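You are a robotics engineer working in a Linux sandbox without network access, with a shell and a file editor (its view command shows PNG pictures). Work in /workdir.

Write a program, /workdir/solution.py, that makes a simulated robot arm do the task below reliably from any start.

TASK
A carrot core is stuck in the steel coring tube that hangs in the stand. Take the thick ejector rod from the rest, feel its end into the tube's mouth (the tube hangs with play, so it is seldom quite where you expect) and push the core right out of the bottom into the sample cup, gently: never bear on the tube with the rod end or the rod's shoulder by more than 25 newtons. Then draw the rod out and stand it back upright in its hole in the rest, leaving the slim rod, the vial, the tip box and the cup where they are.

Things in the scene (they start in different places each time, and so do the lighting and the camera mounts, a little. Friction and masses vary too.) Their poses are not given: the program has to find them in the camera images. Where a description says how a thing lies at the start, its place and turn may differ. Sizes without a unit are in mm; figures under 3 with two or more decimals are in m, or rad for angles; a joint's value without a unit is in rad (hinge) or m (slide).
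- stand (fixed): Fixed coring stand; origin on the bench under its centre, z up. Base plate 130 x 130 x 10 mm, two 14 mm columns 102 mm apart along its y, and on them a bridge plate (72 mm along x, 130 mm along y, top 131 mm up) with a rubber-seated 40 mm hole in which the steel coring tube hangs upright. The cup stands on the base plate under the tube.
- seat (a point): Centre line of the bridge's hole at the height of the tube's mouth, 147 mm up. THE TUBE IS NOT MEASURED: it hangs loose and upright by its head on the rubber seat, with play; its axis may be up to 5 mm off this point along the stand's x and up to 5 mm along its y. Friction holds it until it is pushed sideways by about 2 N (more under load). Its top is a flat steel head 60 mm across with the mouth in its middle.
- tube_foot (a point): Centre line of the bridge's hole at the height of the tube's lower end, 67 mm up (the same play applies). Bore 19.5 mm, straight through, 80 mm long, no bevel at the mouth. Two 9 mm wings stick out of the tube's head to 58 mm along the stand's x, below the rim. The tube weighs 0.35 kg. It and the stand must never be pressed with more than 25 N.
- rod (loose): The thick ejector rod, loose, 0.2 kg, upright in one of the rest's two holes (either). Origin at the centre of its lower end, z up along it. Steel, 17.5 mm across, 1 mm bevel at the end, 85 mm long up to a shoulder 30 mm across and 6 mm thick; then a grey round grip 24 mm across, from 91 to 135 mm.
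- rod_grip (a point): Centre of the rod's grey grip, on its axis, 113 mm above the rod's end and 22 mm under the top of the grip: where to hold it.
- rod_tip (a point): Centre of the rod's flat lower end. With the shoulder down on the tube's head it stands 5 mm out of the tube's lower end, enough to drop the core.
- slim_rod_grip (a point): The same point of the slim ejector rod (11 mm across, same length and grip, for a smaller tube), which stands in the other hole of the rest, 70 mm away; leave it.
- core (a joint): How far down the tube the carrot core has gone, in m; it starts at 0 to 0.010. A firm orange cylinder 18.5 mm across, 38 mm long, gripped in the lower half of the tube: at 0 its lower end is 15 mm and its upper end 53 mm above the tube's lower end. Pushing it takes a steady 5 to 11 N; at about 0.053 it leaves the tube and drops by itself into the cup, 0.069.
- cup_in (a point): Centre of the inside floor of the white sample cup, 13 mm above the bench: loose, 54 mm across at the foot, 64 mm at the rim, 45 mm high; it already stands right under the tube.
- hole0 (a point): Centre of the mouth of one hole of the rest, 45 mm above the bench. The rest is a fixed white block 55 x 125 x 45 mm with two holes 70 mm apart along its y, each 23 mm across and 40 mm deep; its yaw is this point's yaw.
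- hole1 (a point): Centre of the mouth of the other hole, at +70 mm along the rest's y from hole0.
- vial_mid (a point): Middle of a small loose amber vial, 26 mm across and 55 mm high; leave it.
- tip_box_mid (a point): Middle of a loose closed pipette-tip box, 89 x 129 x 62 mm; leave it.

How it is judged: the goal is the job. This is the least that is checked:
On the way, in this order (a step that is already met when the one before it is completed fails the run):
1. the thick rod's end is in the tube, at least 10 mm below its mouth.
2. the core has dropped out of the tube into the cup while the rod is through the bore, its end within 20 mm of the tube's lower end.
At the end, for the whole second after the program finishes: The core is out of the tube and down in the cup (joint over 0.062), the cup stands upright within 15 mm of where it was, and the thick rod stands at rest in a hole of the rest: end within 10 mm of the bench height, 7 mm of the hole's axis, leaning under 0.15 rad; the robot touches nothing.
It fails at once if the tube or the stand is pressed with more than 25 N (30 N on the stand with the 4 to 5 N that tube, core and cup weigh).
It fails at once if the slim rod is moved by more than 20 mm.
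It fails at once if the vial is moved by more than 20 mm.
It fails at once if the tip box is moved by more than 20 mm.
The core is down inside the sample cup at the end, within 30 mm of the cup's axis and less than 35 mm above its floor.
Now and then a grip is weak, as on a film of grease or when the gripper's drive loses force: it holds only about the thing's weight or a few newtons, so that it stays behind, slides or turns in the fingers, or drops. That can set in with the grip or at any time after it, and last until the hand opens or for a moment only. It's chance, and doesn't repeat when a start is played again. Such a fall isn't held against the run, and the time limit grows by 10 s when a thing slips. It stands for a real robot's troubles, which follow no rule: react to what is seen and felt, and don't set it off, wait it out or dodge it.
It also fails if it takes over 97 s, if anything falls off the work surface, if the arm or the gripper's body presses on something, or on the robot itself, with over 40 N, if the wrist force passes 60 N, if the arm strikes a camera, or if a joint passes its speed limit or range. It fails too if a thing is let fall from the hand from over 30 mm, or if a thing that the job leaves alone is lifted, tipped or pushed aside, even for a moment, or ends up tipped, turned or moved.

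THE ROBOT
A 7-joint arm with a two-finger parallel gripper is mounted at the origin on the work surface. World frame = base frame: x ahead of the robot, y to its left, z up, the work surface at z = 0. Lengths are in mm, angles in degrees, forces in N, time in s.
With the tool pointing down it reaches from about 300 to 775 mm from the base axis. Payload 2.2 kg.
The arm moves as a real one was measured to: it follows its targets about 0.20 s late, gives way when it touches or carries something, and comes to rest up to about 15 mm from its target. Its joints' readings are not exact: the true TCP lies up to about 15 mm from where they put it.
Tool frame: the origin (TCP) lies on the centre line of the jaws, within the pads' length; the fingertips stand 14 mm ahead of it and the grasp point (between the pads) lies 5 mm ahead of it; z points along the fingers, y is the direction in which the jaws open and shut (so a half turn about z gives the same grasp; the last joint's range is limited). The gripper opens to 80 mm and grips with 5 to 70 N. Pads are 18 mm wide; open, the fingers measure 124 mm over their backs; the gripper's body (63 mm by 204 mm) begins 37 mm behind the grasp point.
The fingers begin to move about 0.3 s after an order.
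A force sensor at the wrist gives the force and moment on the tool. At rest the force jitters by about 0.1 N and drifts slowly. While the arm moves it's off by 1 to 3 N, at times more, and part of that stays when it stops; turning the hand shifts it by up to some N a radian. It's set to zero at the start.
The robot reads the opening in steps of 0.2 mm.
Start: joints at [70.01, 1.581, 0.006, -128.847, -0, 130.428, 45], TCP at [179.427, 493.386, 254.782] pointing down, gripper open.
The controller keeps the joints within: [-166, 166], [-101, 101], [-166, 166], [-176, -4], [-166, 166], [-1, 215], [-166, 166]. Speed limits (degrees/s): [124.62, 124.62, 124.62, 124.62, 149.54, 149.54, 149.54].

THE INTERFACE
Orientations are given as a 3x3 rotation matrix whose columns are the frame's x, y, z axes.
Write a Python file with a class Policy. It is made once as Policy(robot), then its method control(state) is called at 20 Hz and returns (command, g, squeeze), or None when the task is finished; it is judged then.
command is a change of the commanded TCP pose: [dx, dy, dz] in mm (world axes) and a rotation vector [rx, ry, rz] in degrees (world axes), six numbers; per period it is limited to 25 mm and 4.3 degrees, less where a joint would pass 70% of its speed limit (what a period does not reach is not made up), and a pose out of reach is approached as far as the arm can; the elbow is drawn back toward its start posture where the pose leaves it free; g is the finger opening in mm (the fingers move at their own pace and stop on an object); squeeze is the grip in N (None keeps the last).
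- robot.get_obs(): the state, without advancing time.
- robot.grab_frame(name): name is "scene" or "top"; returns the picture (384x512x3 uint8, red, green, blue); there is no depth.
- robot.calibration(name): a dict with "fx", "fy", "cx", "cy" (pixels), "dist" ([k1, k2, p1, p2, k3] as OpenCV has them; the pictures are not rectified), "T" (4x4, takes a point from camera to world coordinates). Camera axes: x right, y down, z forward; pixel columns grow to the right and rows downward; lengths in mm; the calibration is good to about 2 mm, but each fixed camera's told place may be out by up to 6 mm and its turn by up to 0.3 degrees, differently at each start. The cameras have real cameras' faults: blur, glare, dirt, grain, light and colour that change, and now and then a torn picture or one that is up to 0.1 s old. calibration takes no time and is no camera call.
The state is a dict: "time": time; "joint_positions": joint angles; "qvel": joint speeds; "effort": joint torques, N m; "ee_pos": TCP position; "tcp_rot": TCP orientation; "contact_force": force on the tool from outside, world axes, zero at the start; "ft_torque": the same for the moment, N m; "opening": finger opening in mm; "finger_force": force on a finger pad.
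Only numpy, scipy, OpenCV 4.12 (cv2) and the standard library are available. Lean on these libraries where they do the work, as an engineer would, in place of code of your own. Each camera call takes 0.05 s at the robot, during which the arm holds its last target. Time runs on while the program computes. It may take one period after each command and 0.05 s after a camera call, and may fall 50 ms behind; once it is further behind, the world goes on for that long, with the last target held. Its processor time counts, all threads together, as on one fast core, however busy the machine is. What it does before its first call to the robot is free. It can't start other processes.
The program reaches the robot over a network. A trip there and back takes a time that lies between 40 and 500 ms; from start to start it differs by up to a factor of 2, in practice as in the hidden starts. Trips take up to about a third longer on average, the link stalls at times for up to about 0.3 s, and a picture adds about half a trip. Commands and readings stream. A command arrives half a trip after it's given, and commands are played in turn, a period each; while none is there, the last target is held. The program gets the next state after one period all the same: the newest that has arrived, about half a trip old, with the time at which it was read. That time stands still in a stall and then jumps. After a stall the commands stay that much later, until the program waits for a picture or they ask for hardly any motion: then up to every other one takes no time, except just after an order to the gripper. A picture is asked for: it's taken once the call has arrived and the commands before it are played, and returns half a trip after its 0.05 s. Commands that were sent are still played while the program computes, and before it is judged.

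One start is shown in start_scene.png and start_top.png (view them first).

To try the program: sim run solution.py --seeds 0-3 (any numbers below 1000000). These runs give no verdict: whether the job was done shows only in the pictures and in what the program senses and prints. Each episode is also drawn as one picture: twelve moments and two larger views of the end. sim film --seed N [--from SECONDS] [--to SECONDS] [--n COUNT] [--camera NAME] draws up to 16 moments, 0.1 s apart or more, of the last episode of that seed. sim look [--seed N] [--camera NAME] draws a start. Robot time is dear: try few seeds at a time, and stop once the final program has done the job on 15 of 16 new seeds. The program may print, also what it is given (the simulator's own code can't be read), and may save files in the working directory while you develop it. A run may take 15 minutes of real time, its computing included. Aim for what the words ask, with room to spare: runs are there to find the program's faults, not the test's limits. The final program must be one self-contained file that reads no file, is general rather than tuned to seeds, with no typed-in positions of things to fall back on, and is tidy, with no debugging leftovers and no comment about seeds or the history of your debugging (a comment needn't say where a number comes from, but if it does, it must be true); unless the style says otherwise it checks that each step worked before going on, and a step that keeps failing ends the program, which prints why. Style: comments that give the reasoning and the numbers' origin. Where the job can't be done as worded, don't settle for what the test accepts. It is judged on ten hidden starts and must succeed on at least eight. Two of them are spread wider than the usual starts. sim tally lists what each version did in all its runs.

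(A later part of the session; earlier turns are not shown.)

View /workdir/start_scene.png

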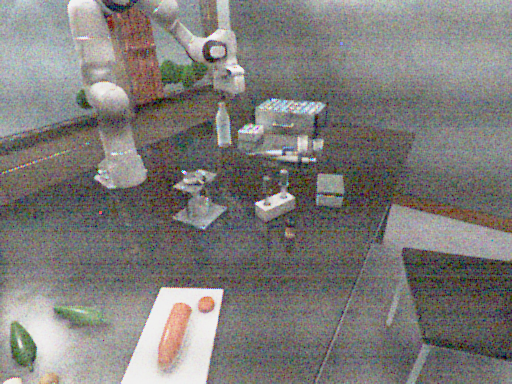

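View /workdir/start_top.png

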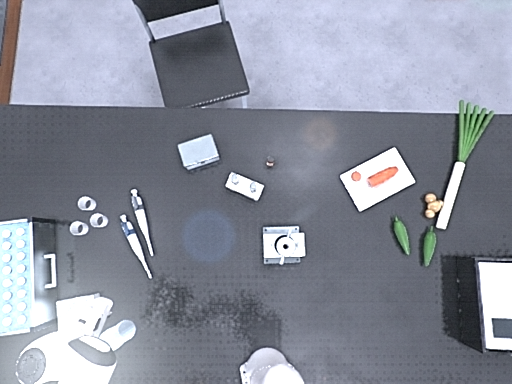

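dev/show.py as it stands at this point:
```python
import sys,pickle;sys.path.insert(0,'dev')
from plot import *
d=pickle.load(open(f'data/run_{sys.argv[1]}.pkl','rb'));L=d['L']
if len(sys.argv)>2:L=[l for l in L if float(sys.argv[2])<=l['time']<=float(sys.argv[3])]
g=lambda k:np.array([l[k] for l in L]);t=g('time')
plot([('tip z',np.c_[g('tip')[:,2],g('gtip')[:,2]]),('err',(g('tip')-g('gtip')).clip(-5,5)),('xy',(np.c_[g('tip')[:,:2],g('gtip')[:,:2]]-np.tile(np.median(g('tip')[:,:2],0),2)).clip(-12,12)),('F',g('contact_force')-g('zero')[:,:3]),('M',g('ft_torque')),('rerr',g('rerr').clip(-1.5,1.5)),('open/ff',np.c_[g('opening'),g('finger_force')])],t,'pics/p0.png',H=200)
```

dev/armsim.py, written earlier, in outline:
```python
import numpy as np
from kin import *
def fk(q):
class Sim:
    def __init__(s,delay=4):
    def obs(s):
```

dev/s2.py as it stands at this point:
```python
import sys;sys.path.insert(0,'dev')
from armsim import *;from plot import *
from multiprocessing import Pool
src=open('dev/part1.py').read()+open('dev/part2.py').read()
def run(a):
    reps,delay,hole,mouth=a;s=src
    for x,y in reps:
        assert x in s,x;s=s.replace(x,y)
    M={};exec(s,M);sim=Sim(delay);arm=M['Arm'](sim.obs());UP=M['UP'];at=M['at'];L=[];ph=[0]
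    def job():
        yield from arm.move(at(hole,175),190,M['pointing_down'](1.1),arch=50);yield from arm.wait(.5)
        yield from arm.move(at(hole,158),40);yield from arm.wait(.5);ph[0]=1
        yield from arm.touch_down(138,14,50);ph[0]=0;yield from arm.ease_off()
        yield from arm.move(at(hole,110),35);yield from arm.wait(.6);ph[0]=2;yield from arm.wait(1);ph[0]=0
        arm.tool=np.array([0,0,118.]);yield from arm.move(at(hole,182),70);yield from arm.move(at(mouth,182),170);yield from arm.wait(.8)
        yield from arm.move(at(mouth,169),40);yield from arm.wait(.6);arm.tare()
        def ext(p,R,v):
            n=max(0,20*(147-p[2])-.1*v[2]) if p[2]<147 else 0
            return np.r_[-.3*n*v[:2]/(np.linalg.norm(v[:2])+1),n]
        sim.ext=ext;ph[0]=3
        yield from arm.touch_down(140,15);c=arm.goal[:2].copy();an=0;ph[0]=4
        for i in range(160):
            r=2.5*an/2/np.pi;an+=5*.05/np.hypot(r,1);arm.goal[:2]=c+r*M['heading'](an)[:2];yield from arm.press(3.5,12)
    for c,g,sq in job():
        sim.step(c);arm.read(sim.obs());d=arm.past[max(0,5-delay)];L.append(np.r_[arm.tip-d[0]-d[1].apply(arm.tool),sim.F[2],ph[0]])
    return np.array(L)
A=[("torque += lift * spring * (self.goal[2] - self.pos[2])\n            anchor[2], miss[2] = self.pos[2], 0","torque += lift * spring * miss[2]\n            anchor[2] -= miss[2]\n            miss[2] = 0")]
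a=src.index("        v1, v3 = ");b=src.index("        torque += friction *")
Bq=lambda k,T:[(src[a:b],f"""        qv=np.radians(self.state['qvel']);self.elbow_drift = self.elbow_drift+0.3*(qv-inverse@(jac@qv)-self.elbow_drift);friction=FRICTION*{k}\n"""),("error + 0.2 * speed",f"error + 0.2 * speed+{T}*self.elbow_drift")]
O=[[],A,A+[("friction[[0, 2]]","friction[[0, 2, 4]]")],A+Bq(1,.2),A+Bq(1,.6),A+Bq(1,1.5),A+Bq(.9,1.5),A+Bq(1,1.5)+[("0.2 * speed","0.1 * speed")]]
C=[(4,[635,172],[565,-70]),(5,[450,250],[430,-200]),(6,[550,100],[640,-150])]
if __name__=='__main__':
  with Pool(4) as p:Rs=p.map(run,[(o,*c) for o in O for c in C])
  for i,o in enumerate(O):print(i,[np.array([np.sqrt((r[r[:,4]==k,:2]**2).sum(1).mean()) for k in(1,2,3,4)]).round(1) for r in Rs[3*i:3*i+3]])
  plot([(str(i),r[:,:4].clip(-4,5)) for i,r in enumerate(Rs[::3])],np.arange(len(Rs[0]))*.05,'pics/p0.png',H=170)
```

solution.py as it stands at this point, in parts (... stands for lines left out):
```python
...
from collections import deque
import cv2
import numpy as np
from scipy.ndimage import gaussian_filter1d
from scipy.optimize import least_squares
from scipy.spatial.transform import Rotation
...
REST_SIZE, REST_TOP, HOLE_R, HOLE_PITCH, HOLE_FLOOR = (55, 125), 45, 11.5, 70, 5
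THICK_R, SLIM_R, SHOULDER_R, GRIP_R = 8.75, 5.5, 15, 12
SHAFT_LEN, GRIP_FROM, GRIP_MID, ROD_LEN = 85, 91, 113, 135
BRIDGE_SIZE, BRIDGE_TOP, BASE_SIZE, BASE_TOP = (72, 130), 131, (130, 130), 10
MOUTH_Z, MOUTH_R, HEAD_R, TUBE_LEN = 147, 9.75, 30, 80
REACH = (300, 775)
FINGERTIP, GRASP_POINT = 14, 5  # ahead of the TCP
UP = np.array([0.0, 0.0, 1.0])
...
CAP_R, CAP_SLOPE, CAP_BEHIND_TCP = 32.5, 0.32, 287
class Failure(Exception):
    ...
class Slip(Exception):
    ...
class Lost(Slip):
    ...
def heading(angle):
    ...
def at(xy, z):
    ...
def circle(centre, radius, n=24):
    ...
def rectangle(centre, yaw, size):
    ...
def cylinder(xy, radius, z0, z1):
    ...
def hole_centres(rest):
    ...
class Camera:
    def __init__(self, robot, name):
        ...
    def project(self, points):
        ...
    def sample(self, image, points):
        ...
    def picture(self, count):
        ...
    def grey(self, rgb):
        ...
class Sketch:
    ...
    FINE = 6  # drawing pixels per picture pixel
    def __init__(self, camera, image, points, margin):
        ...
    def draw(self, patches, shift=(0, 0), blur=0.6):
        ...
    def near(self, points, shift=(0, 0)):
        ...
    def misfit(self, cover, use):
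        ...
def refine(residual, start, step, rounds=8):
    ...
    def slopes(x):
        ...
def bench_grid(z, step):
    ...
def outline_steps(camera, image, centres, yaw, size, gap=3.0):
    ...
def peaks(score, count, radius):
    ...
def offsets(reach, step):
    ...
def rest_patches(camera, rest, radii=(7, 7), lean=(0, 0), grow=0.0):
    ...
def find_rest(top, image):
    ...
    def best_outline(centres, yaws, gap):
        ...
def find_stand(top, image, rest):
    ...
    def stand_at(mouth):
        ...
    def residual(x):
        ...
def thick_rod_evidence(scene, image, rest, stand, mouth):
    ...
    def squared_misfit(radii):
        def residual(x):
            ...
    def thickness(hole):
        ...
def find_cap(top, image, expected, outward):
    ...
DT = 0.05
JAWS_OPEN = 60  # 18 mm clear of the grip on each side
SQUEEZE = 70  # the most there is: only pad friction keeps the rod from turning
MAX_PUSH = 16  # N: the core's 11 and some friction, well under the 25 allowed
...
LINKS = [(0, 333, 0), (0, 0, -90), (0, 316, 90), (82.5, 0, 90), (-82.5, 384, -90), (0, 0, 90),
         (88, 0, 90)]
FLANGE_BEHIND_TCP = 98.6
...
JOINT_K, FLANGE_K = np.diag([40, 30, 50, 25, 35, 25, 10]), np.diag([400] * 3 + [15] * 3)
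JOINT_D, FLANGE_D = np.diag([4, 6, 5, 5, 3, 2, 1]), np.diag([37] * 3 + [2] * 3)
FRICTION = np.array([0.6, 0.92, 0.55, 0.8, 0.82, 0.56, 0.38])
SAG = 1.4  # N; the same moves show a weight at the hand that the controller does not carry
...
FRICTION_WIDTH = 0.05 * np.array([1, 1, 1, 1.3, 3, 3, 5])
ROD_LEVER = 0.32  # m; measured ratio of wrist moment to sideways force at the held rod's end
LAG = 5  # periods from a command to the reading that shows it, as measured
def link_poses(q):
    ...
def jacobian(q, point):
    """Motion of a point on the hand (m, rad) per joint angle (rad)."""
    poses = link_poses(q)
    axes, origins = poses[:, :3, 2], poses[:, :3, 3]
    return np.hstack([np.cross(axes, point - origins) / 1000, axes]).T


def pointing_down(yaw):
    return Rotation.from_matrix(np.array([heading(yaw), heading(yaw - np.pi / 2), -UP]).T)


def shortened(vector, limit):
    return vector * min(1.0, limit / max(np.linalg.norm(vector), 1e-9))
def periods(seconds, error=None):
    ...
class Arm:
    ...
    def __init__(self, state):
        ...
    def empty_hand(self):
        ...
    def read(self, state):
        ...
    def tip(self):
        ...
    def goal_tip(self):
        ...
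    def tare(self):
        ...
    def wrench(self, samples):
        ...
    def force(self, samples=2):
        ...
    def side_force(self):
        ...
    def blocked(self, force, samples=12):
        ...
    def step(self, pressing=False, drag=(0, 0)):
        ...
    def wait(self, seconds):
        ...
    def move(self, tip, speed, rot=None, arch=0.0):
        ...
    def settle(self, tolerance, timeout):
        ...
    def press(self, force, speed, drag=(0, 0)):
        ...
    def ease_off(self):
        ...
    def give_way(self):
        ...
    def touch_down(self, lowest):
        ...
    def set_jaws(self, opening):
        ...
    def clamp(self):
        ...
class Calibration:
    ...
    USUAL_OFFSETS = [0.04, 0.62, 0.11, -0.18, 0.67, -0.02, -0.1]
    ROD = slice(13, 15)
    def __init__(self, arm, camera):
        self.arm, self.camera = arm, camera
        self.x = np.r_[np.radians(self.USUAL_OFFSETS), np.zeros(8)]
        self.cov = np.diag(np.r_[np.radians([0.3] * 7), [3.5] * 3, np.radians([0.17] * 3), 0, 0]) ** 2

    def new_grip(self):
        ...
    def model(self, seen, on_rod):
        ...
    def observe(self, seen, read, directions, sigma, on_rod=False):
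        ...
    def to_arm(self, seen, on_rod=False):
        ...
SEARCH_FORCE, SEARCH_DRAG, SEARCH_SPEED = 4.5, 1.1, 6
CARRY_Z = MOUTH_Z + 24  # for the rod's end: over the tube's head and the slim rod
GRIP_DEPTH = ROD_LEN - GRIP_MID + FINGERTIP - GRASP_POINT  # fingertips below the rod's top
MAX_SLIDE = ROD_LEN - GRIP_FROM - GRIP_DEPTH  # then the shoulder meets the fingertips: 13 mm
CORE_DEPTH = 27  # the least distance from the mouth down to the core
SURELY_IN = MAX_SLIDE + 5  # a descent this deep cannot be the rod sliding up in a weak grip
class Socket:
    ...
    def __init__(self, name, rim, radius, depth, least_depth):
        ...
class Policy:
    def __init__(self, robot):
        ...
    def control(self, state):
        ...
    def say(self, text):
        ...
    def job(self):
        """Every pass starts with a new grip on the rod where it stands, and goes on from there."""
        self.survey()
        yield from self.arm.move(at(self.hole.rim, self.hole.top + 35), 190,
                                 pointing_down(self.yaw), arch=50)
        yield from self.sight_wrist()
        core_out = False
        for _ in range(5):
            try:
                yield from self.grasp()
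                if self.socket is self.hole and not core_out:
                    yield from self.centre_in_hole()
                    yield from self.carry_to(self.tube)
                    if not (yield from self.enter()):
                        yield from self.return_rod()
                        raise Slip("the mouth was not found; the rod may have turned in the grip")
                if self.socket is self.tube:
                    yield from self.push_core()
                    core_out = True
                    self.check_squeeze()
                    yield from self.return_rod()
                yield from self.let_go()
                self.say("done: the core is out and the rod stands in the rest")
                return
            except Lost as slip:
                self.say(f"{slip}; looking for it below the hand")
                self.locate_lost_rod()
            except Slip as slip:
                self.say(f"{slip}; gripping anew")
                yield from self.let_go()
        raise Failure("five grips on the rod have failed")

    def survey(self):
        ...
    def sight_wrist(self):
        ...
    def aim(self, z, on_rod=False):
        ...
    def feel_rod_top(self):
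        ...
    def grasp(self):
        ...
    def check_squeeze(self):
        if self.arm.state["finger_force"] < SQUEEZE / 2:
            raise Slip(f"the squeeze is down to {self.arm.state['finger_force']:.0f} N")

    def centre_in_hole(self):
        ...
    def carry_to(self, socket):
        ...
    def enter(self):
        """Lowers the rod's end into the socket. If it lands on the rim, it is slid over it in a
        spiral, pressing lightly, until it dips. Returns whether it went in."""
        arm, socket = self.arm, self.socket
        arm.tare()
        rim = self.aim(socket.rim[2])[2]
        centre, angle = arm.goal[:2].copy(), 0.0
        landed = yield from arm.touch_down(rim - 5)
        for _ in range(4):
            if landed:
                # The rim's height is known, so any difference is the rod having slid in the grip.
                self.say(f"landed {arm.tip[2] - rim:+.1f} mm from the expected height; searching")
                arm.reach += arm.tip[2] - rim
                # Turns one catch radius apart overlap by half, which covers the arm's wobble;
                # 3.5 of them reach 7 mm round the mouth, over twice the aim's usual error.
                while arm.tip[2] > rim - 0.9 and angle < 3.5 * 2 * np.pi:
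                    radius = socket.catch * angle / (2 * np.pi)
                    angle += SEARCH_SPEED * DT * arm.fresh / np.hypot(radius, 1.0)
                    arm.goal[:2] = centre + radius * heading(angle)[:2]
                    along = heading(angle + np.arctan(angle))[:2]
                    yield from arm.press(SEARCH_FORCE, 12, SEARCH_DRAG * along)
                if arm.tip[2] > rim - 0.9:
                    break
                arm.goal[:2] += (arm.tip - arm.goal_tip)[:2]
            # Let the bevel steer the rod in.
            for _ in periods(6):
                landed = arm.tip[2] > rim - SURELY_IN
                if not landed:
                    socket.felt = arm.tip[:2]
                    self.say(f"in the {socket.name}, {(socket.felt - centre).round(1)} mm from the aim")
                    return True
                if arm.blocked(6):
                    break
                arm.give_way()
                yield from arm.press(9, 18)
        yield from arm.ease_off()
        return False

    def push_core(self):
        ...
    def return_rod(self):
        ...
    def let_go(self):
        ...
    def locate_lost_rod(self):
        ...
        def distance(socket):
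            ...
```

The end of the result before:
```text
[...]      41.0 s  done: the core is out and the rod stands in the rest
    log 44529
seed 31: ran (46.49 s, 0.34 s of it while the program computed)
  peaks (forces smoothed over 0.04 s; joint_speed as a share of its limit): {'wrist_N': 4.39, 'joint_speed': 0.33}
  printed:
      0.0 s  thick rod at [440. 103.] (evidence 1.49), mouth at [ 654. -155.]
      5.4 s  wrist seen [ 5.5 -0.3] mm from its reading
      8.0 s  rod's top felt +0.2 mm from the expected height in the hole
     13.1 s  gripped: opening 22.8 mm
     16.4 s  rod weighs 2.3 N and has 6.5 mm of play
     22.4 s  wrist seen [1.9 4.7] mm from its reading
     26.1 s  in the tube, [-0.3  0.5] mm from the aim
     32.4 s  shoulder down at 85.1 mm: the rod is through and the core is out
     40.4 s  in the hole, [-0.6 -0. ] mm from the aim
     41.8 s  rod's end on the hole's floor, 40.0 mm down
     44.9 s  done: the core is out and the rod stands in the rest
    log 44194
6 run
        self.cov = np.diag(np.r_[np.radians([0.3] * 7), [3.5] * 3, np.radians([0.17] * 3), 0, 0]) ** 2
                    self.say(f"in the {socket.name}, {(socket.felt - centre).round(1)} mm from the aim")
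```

```bash
cd /workdir; python3 dev/show.py 46615 21 37; ls -t pics | grep _29.png | head -1
```

View /workdir/pics/p0.png

```text
film_69_29.png
```

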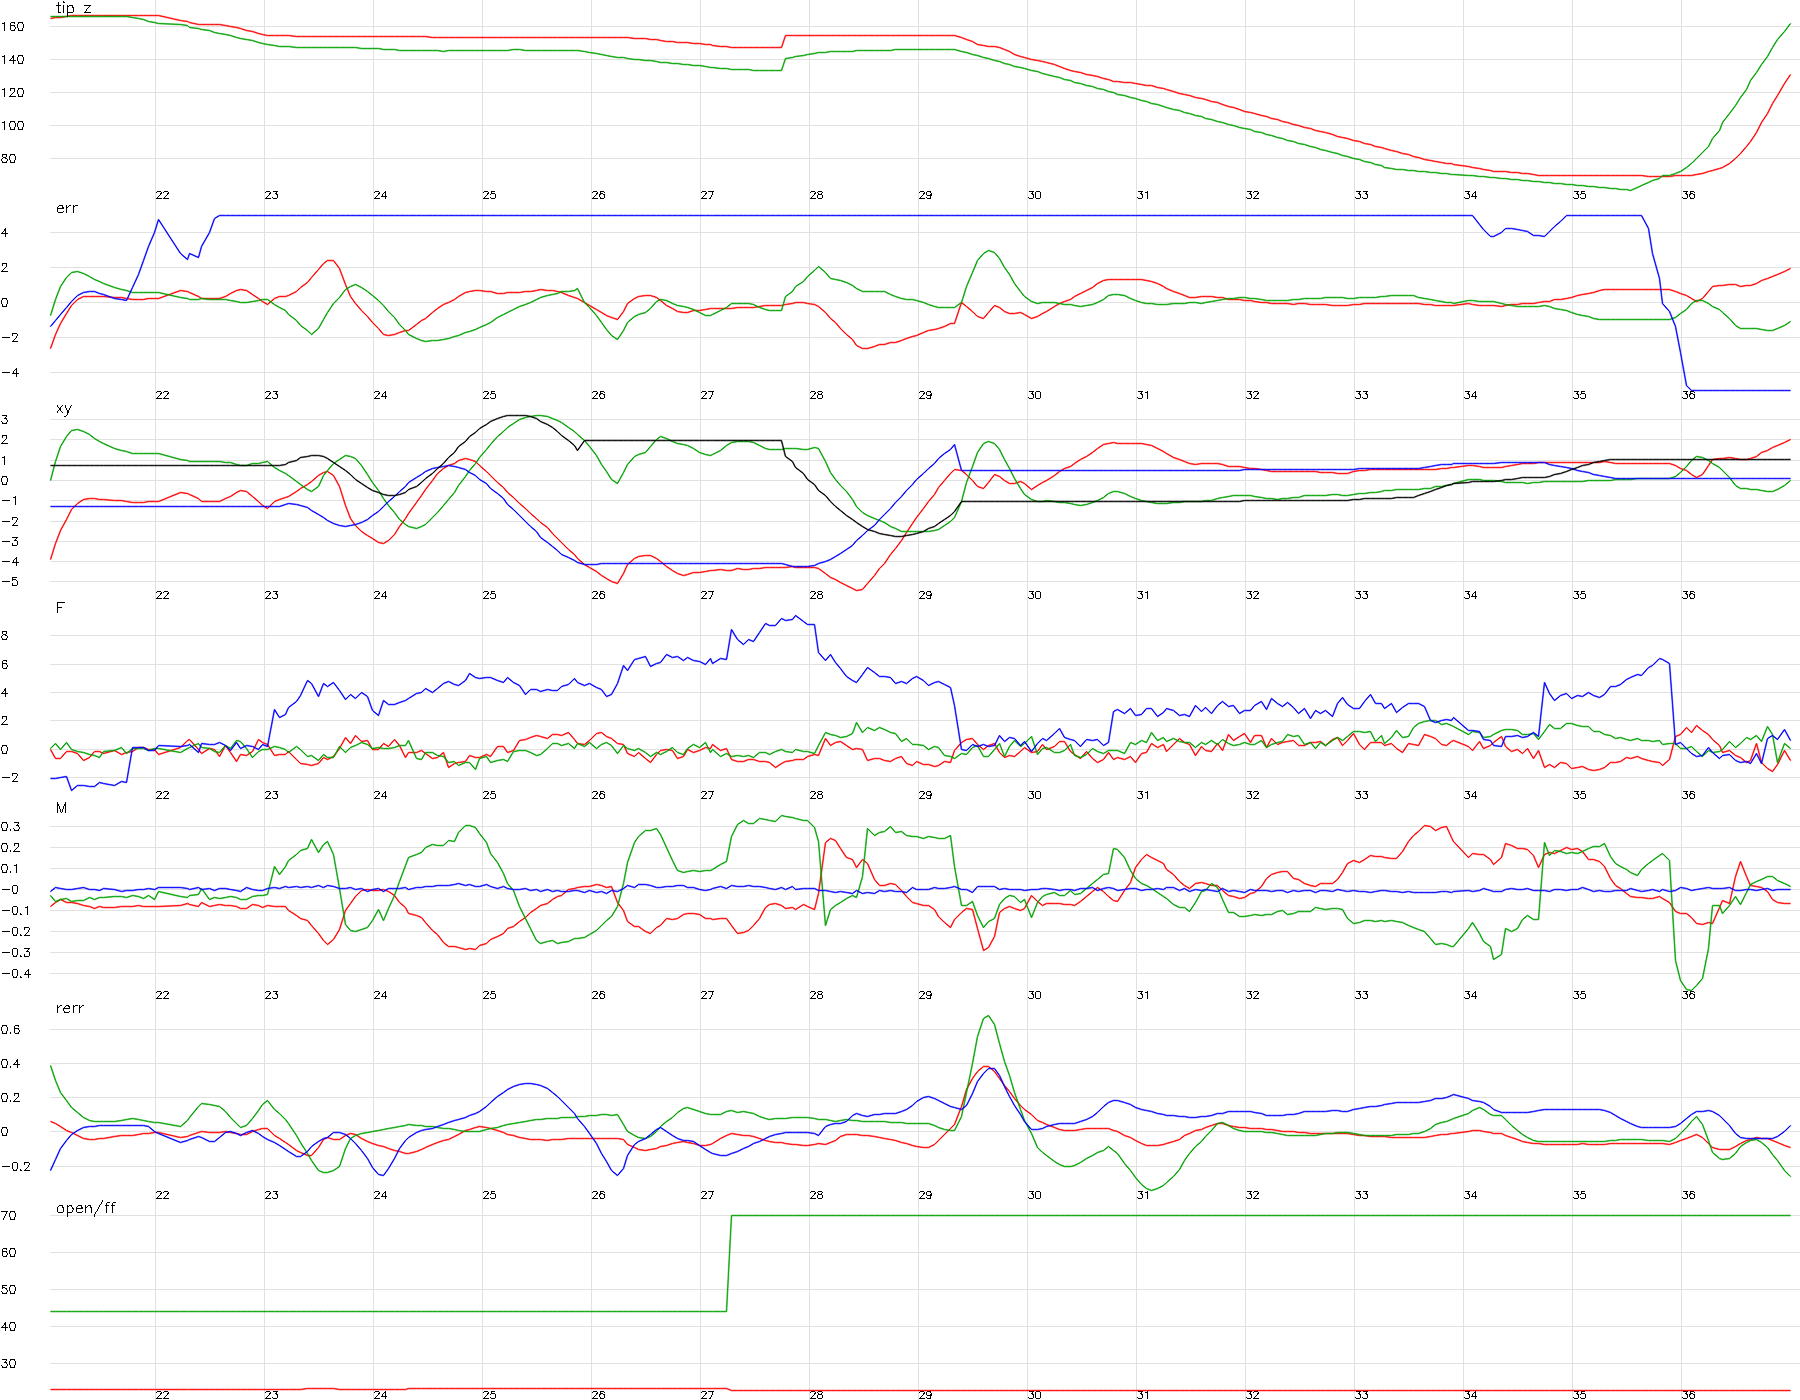

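```bash
cd /workdir; python3 - <<'E'
def rep(a,b):
    global s
    assert a in s,a;s=s.replace(a,b)
s=open('dev/part2.py').read()
rep('''        if self.arm.state["finger_force"] < SQUEEZE / 2:
            raise Slip(f"the squeeze is down to {self.arm.state['finger_force']:.0f} N")''','''        """A sound grip reads within 2 N of the squeeze asked for; a weak one is not carried off."""
        squeeze = self.arm.state["finger_force"]
        if squeeze < SQUEEZE - 8:
            raise Slip(f"the squeeze is down to {squeeze:.0f} N")''')
rep('''        self.cov = np.diag(np.r_[np.radians([0.3] * 7), [3.5] * 3, np.radians([0.17] * 3), 0, 0]) ** 2''','''        spread = np.r_[np.radians([0.3] * 7), [3.5] * 3, np.radians([0.17] * 3), 0, 0]
        self.cov = np.diag(spread ** 2)''')
rep('''                    self.say(f"in the {socket.name}, {(socket.felt - centre).round(1)} mm from the aim")''','''                    off = (socket.felt - centre).round(1)
                    self.say(f"in the {socket.name}, {off} mm from the aim")''')
open('dev/part2.py','w').write(s)
E
cat dev/part1.py dev/part2.py > solution.py
cat > dev/injA.py <<'E'

_L=Policy
class Policy(_L):
    loose=None;n=0;m=0
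    def carry_to(s,k):
        s.n+=1
        if s.n in(1,3): s.loose=('z',s.arm.pos[2]+33)
        yield from super().carry_to(k)
    def control(s,st):
        c=super().control(st)
        if c is None: return c
        a=s.arm
        if s.socket is s.tube and a.load and not s.m and a.tip[2]<110: s.m=1;s.loose=('t',st['time']+.8)
        if s.loose:
            if (a.pos[2] if s.loose[0]=='z' else st['time'])>s.loose[1]: s.loose=None
            else: return c[0],27,c[2]
        return c
E
cat > dev/injB.py <<'E'

_te=thick_rod_evidence
def thick_rod_evidence(*a): return -.1*np.sign(_te(*a))
E
cat > dev/injC.py <<'E'

_L=Policy
class Policy(_L):
    first=True;off=np.zeros(3)
    def feel_rod_top(s):
        z=yield from super().feel_rod_top()
        if s.first: s.first=False;s.off=14*heading(s.yaw)
        return z
    def centre_in_hole(s):
        s.off=np.zeros(3);yield from super().centre_in_hole()
    def let_go(s):
        s.off=np.zeros(3);yield from super().let_go()
    def carry_to(s,k):
        s.off=np.array([3.5,3.5,0]) if k is s.tube else np.array([-5.,5,0]);yield from super().carry_to(k)
    def aim(s,z,on_rod=False): return super().aim(z,on_rod)+s.off
E
mkdir -p data/ok; mv data/run_* data/img_* data/ok/
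i=32; for k in A B C; do cat solution.py dev/logger.py dev/inj$k.py > dev/run$k.py; sim run dev/run$k.py --seeds $i; i=$((i+1)); done
```

```text
seed 32: ran (81.3 s, 0.53 s of it while the program computed)
  peaks (forces smoothed over 0.04 s; joint_speed as a share of its limit): {'wrist_N': 5.44, 'joint_speed': 0.3}
  printed:
      0.0 s  thick rod at [635. 296.] (evidence 0.76), mouth at [ 626. -134.]
      5.3 s  wrist seen [-2.7  3.1] mm from its reading
      8.2 s  rod's top felt +0.8 mm from the expected height in the hole
     12.8 s  gripped: opening 22.8 mm
     15.9 s  rod weighs 2.3 N and has 6.6 mm of play
     17.5 s  the rod has slipped out of the fingers; looking for it below the hand
     22.0 s  gripped: opening 22.8 mm
     25.1 s  rod weighs 2.2 N and has 6.3 mm of play
     31.1 s  wrist seen [-3.4 11.7] mm from its reading
     34.5 s  in the tube, [0.3 0.5] mm from the aim
     43.1 s  the push ended at 97.2 mm instead of 85; gripping anew
     48.8 s  rod's top felt +0.0 mm from the expected height in the tube
     52.4 s  gripped: opening 22.8 mm
     55.5 s  shoulder down at 85.2 mm: the rod is through and the core is out
     56.8 s  the rod has slipped out of the fingers; looking for it below the hand
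     60.0 s  rod's top felt +0.0 mm from the expected height in the tube
     63.8 s  gripped: opening 22.8 mm
     66.7 s  shoulder down at 85.1 mm: the rod is through and the core is out
     75.5 s  in the hole, [-0.7  0.3] mm from the aim
     76.9 s  rod's end on the hole's floor, 39.9 mm down
     79.8 s  done: the core is out and the rod stands in the rest
    log 45514
seed 32 drawn, picture: /workdir/pics/film_70_32.png
1 run
seed 33: ran (63.49 s, 0.67 s of it while the program computed)
  peaks (forces smoothed over 0.04 s; joint_speed as a share of its limit): {'wrist_N': 5.57, 'joint_speed': 0.4}
  printed:
      0.0 s  thick rod at [445. 139.] (evidence 0.10), mouth at [586. -51.]
      6.0 s  wrist seen [-1.2 -0.4] mm from its reading
      8.9 s  rod's top felt +0.2 mm from the expected height in the hole
     13.4 s  gripped: opening 23.0 mm
     17.9 s  rod weighs 1.0 N and has 12.8 mm of play
     19.0 s  this is the slim rod; gripping anew
     25.4 s  rod's top felt +0.0 mm from the expected height in the hole
     30.6 s  gripped: opening 22.8 mm
     33.7 s  rod weighs 2.3 N and has 6.4 mm of play
     39.4 s  wrist seen [-2.7  2.9] mm from its reading
     41.9 s  landed +0.2 mm from the expected height; searching
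     43.3 s  in the tube, [1.1 0.8] mm from the aim
     49.4 s  shoulder down at 85.1 mm: the rod is through and the core is out
     57.3 s  in the hole, [-0.4 -0.2] mm from the aim
     58.7 s  rod's end on the hole's floor, 40.1 mm down
     61.9 s  done: the core is out and the rod stands in the rest
    log 46058
seed 33 drawn, picture: /workdir/pics/film_71_33.png
1 run
seed 34: ran (60.31 s, 0.42 s of it while the program computed)
  peaks (forces smoothed over 0.04 s; joint_speed as a share of its limit): {'wrist_N': 4.33, 'joint_speed': 0.39}
  printed:
      0.0 s  thick rod at [489. 145.] (evidence 1.38), mouth at [ 465. -139.]
      5.2 s  wrist seen [-3.3 -6.5] mm from its reading
      7.9 s  rod's top felt -0.1 mm from the expected height in the hole
     11.6 s  the jaws shut to 21.2 mm; gripping anew
     19.1 s  gripped: opening 22.8 mm
     22.2 s  rod weighs 2.3 N and has 4.7 mm of play
     27.1 s  wrist seen [-1.  0.] mm from its reading
     29.5 s  landed -0.1 mm from the expected height; searching
     33.9 s  in the tube, [-4.3 -2.6] mm from the aim
     39.9 s  shoulder down at 85.1 mm: the rod is through and the core is out
     46.7 s  landed +0.0 mm from the expected height; searching
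     54.9 s  in the hole, [ 3.3 -6. ] mm from the aim
     56.3 s  rod's end on the hole's floor, 39.9 mm down
     58.9 s  done: the core is out and the rod stands in the rest
    log 44107
seed 34 drawn, picture: /workdir/pics/film_72_34.png
1 run
```

View /workdir/pics/film_70_32.png

```bash
cd /workdir; cat > dev/s4.py <<'E'
import sys;sys.path.insert(0,'dev')
from armsim import *
from multiprocessing import Pool
src=open('solution.py').read()
def run(a):
    core,delay,mouth=a;M={};exec(src,M);sim=Sim(delay);at=M['at'];ob=sim.obs
    def obs():
        o=ob();o['ft_torque']=np.cross([0,0,-.32],sim.F);o['opening']=23;return o
    arm=M['Arm'](obs());P=M['Policy'].__new__(M['Policy']);P.arm=arm;msg=[];P.say=msg.append;P.aim=lambda z,o=0:at(mouth,z);P.tube=P.socket=M['Socket']('t',at(mouth,147),9.75,85,27);c=[115.];F=[]
    def ext(p,R,v):
        f=0
        if c[0]>67 and p[2]<c[0]:
            f=min(core,20*(c[0]-p[2]));c[0]=min(c[0],p[2]+core/20)
        if p[2]<62:f=max(0,40*(62-p[2])-.3*v[2])
        F.append(f);return np.array([0,0,f])
    def job():
        arm.reach=118;yield from arm.move(at(mouth,165),250,M['pointing_down'](1.3));yield from arm.wait(2);yield from arm.settle(1,1)
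        sim.ext=ext;t=sim.t;yield from P.enter();yield from P.push_core();msg.append(round(sim.t-t,1))
    try:
      for cc,g,sq in job(): sim.step(cc);arm.read(obs())
    except Exception as e: msg.append(repr(e))
    return a,np.convolve(F,np.ones(16)/16).max().round(1),msg[-2:]
with Pool(4) as p:
    for r in p.map(run,[(c,d,m) for c in(5,11,12.5) for d,m in((4,[550,-120]),(10,[450,-150]),(6,[720,-180]))]):print(r)
E
OMP_NUM_THREADS=1 python3 dev/s4.py
```

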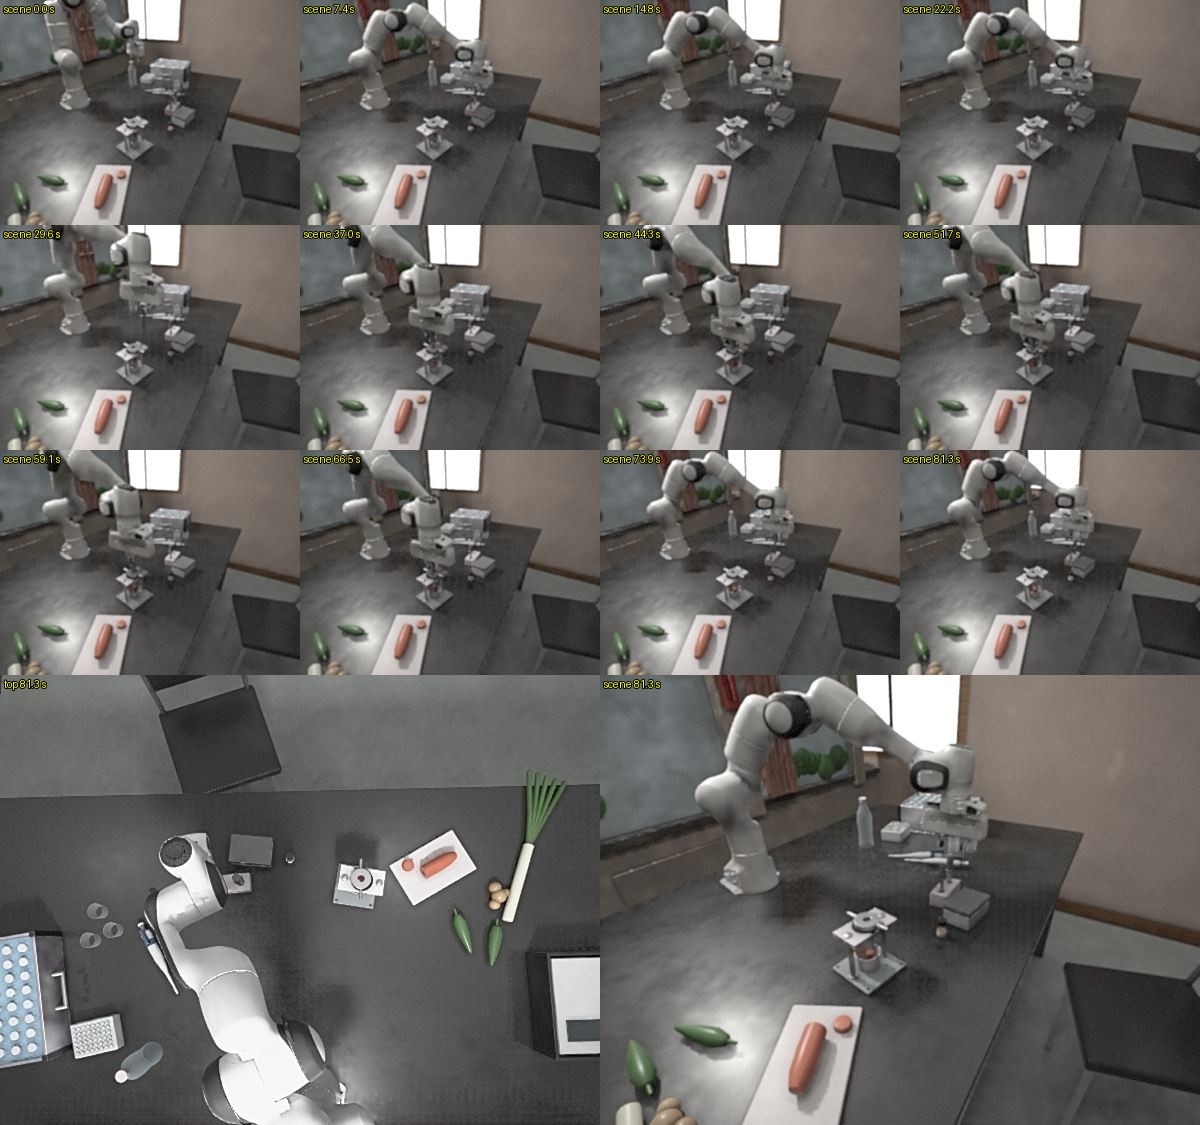

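```text
((5, 4, [550, -120]), np.float64(13.5), ['shoulder down at 85.2 mm: the rod is through and the core is out', 9.0])
((5, 10, [450, -150]), np.float64(11.6), ['shoulder down at 85.2 mm: the rod is through and the core is out', 8.4])
((5, 6, [720, -180]), np.float64(14.3), ['shoulder down at 85.2 mm: the rod is through and the core is out', 8.7])
((11, 4, [550, -120]), np.float64(26.7), ['shoulder down at 85.3 mm: the rod is through and the core is out', 10.7])
((11, 10, [450, -150]), np.float64(25.0), ['shoulder down at 85.3 mm: the rod is through and the core is out', 10.5])
((11, 6, [720, -180]), np.float64(26.7), ['shoulder down at 85.3 mm: the rod is through and the core is out', 10.9])
((12.5, 4, [550, -120]), np.float64(28.9), ['shoulder down at 85.3 mm: the rod is through and the core is out', 11.9])
((12.5, 10, [450, -150]), np.float64(28.9), ['shoulder down at 85.3 mm: the rod is through and the core is out', 12.0])
((12.5, 6, [720, -180]), np.float64(29.7), ['shoulder down at 85.3 mm: the rod is through and the core is out', 12.2])
```

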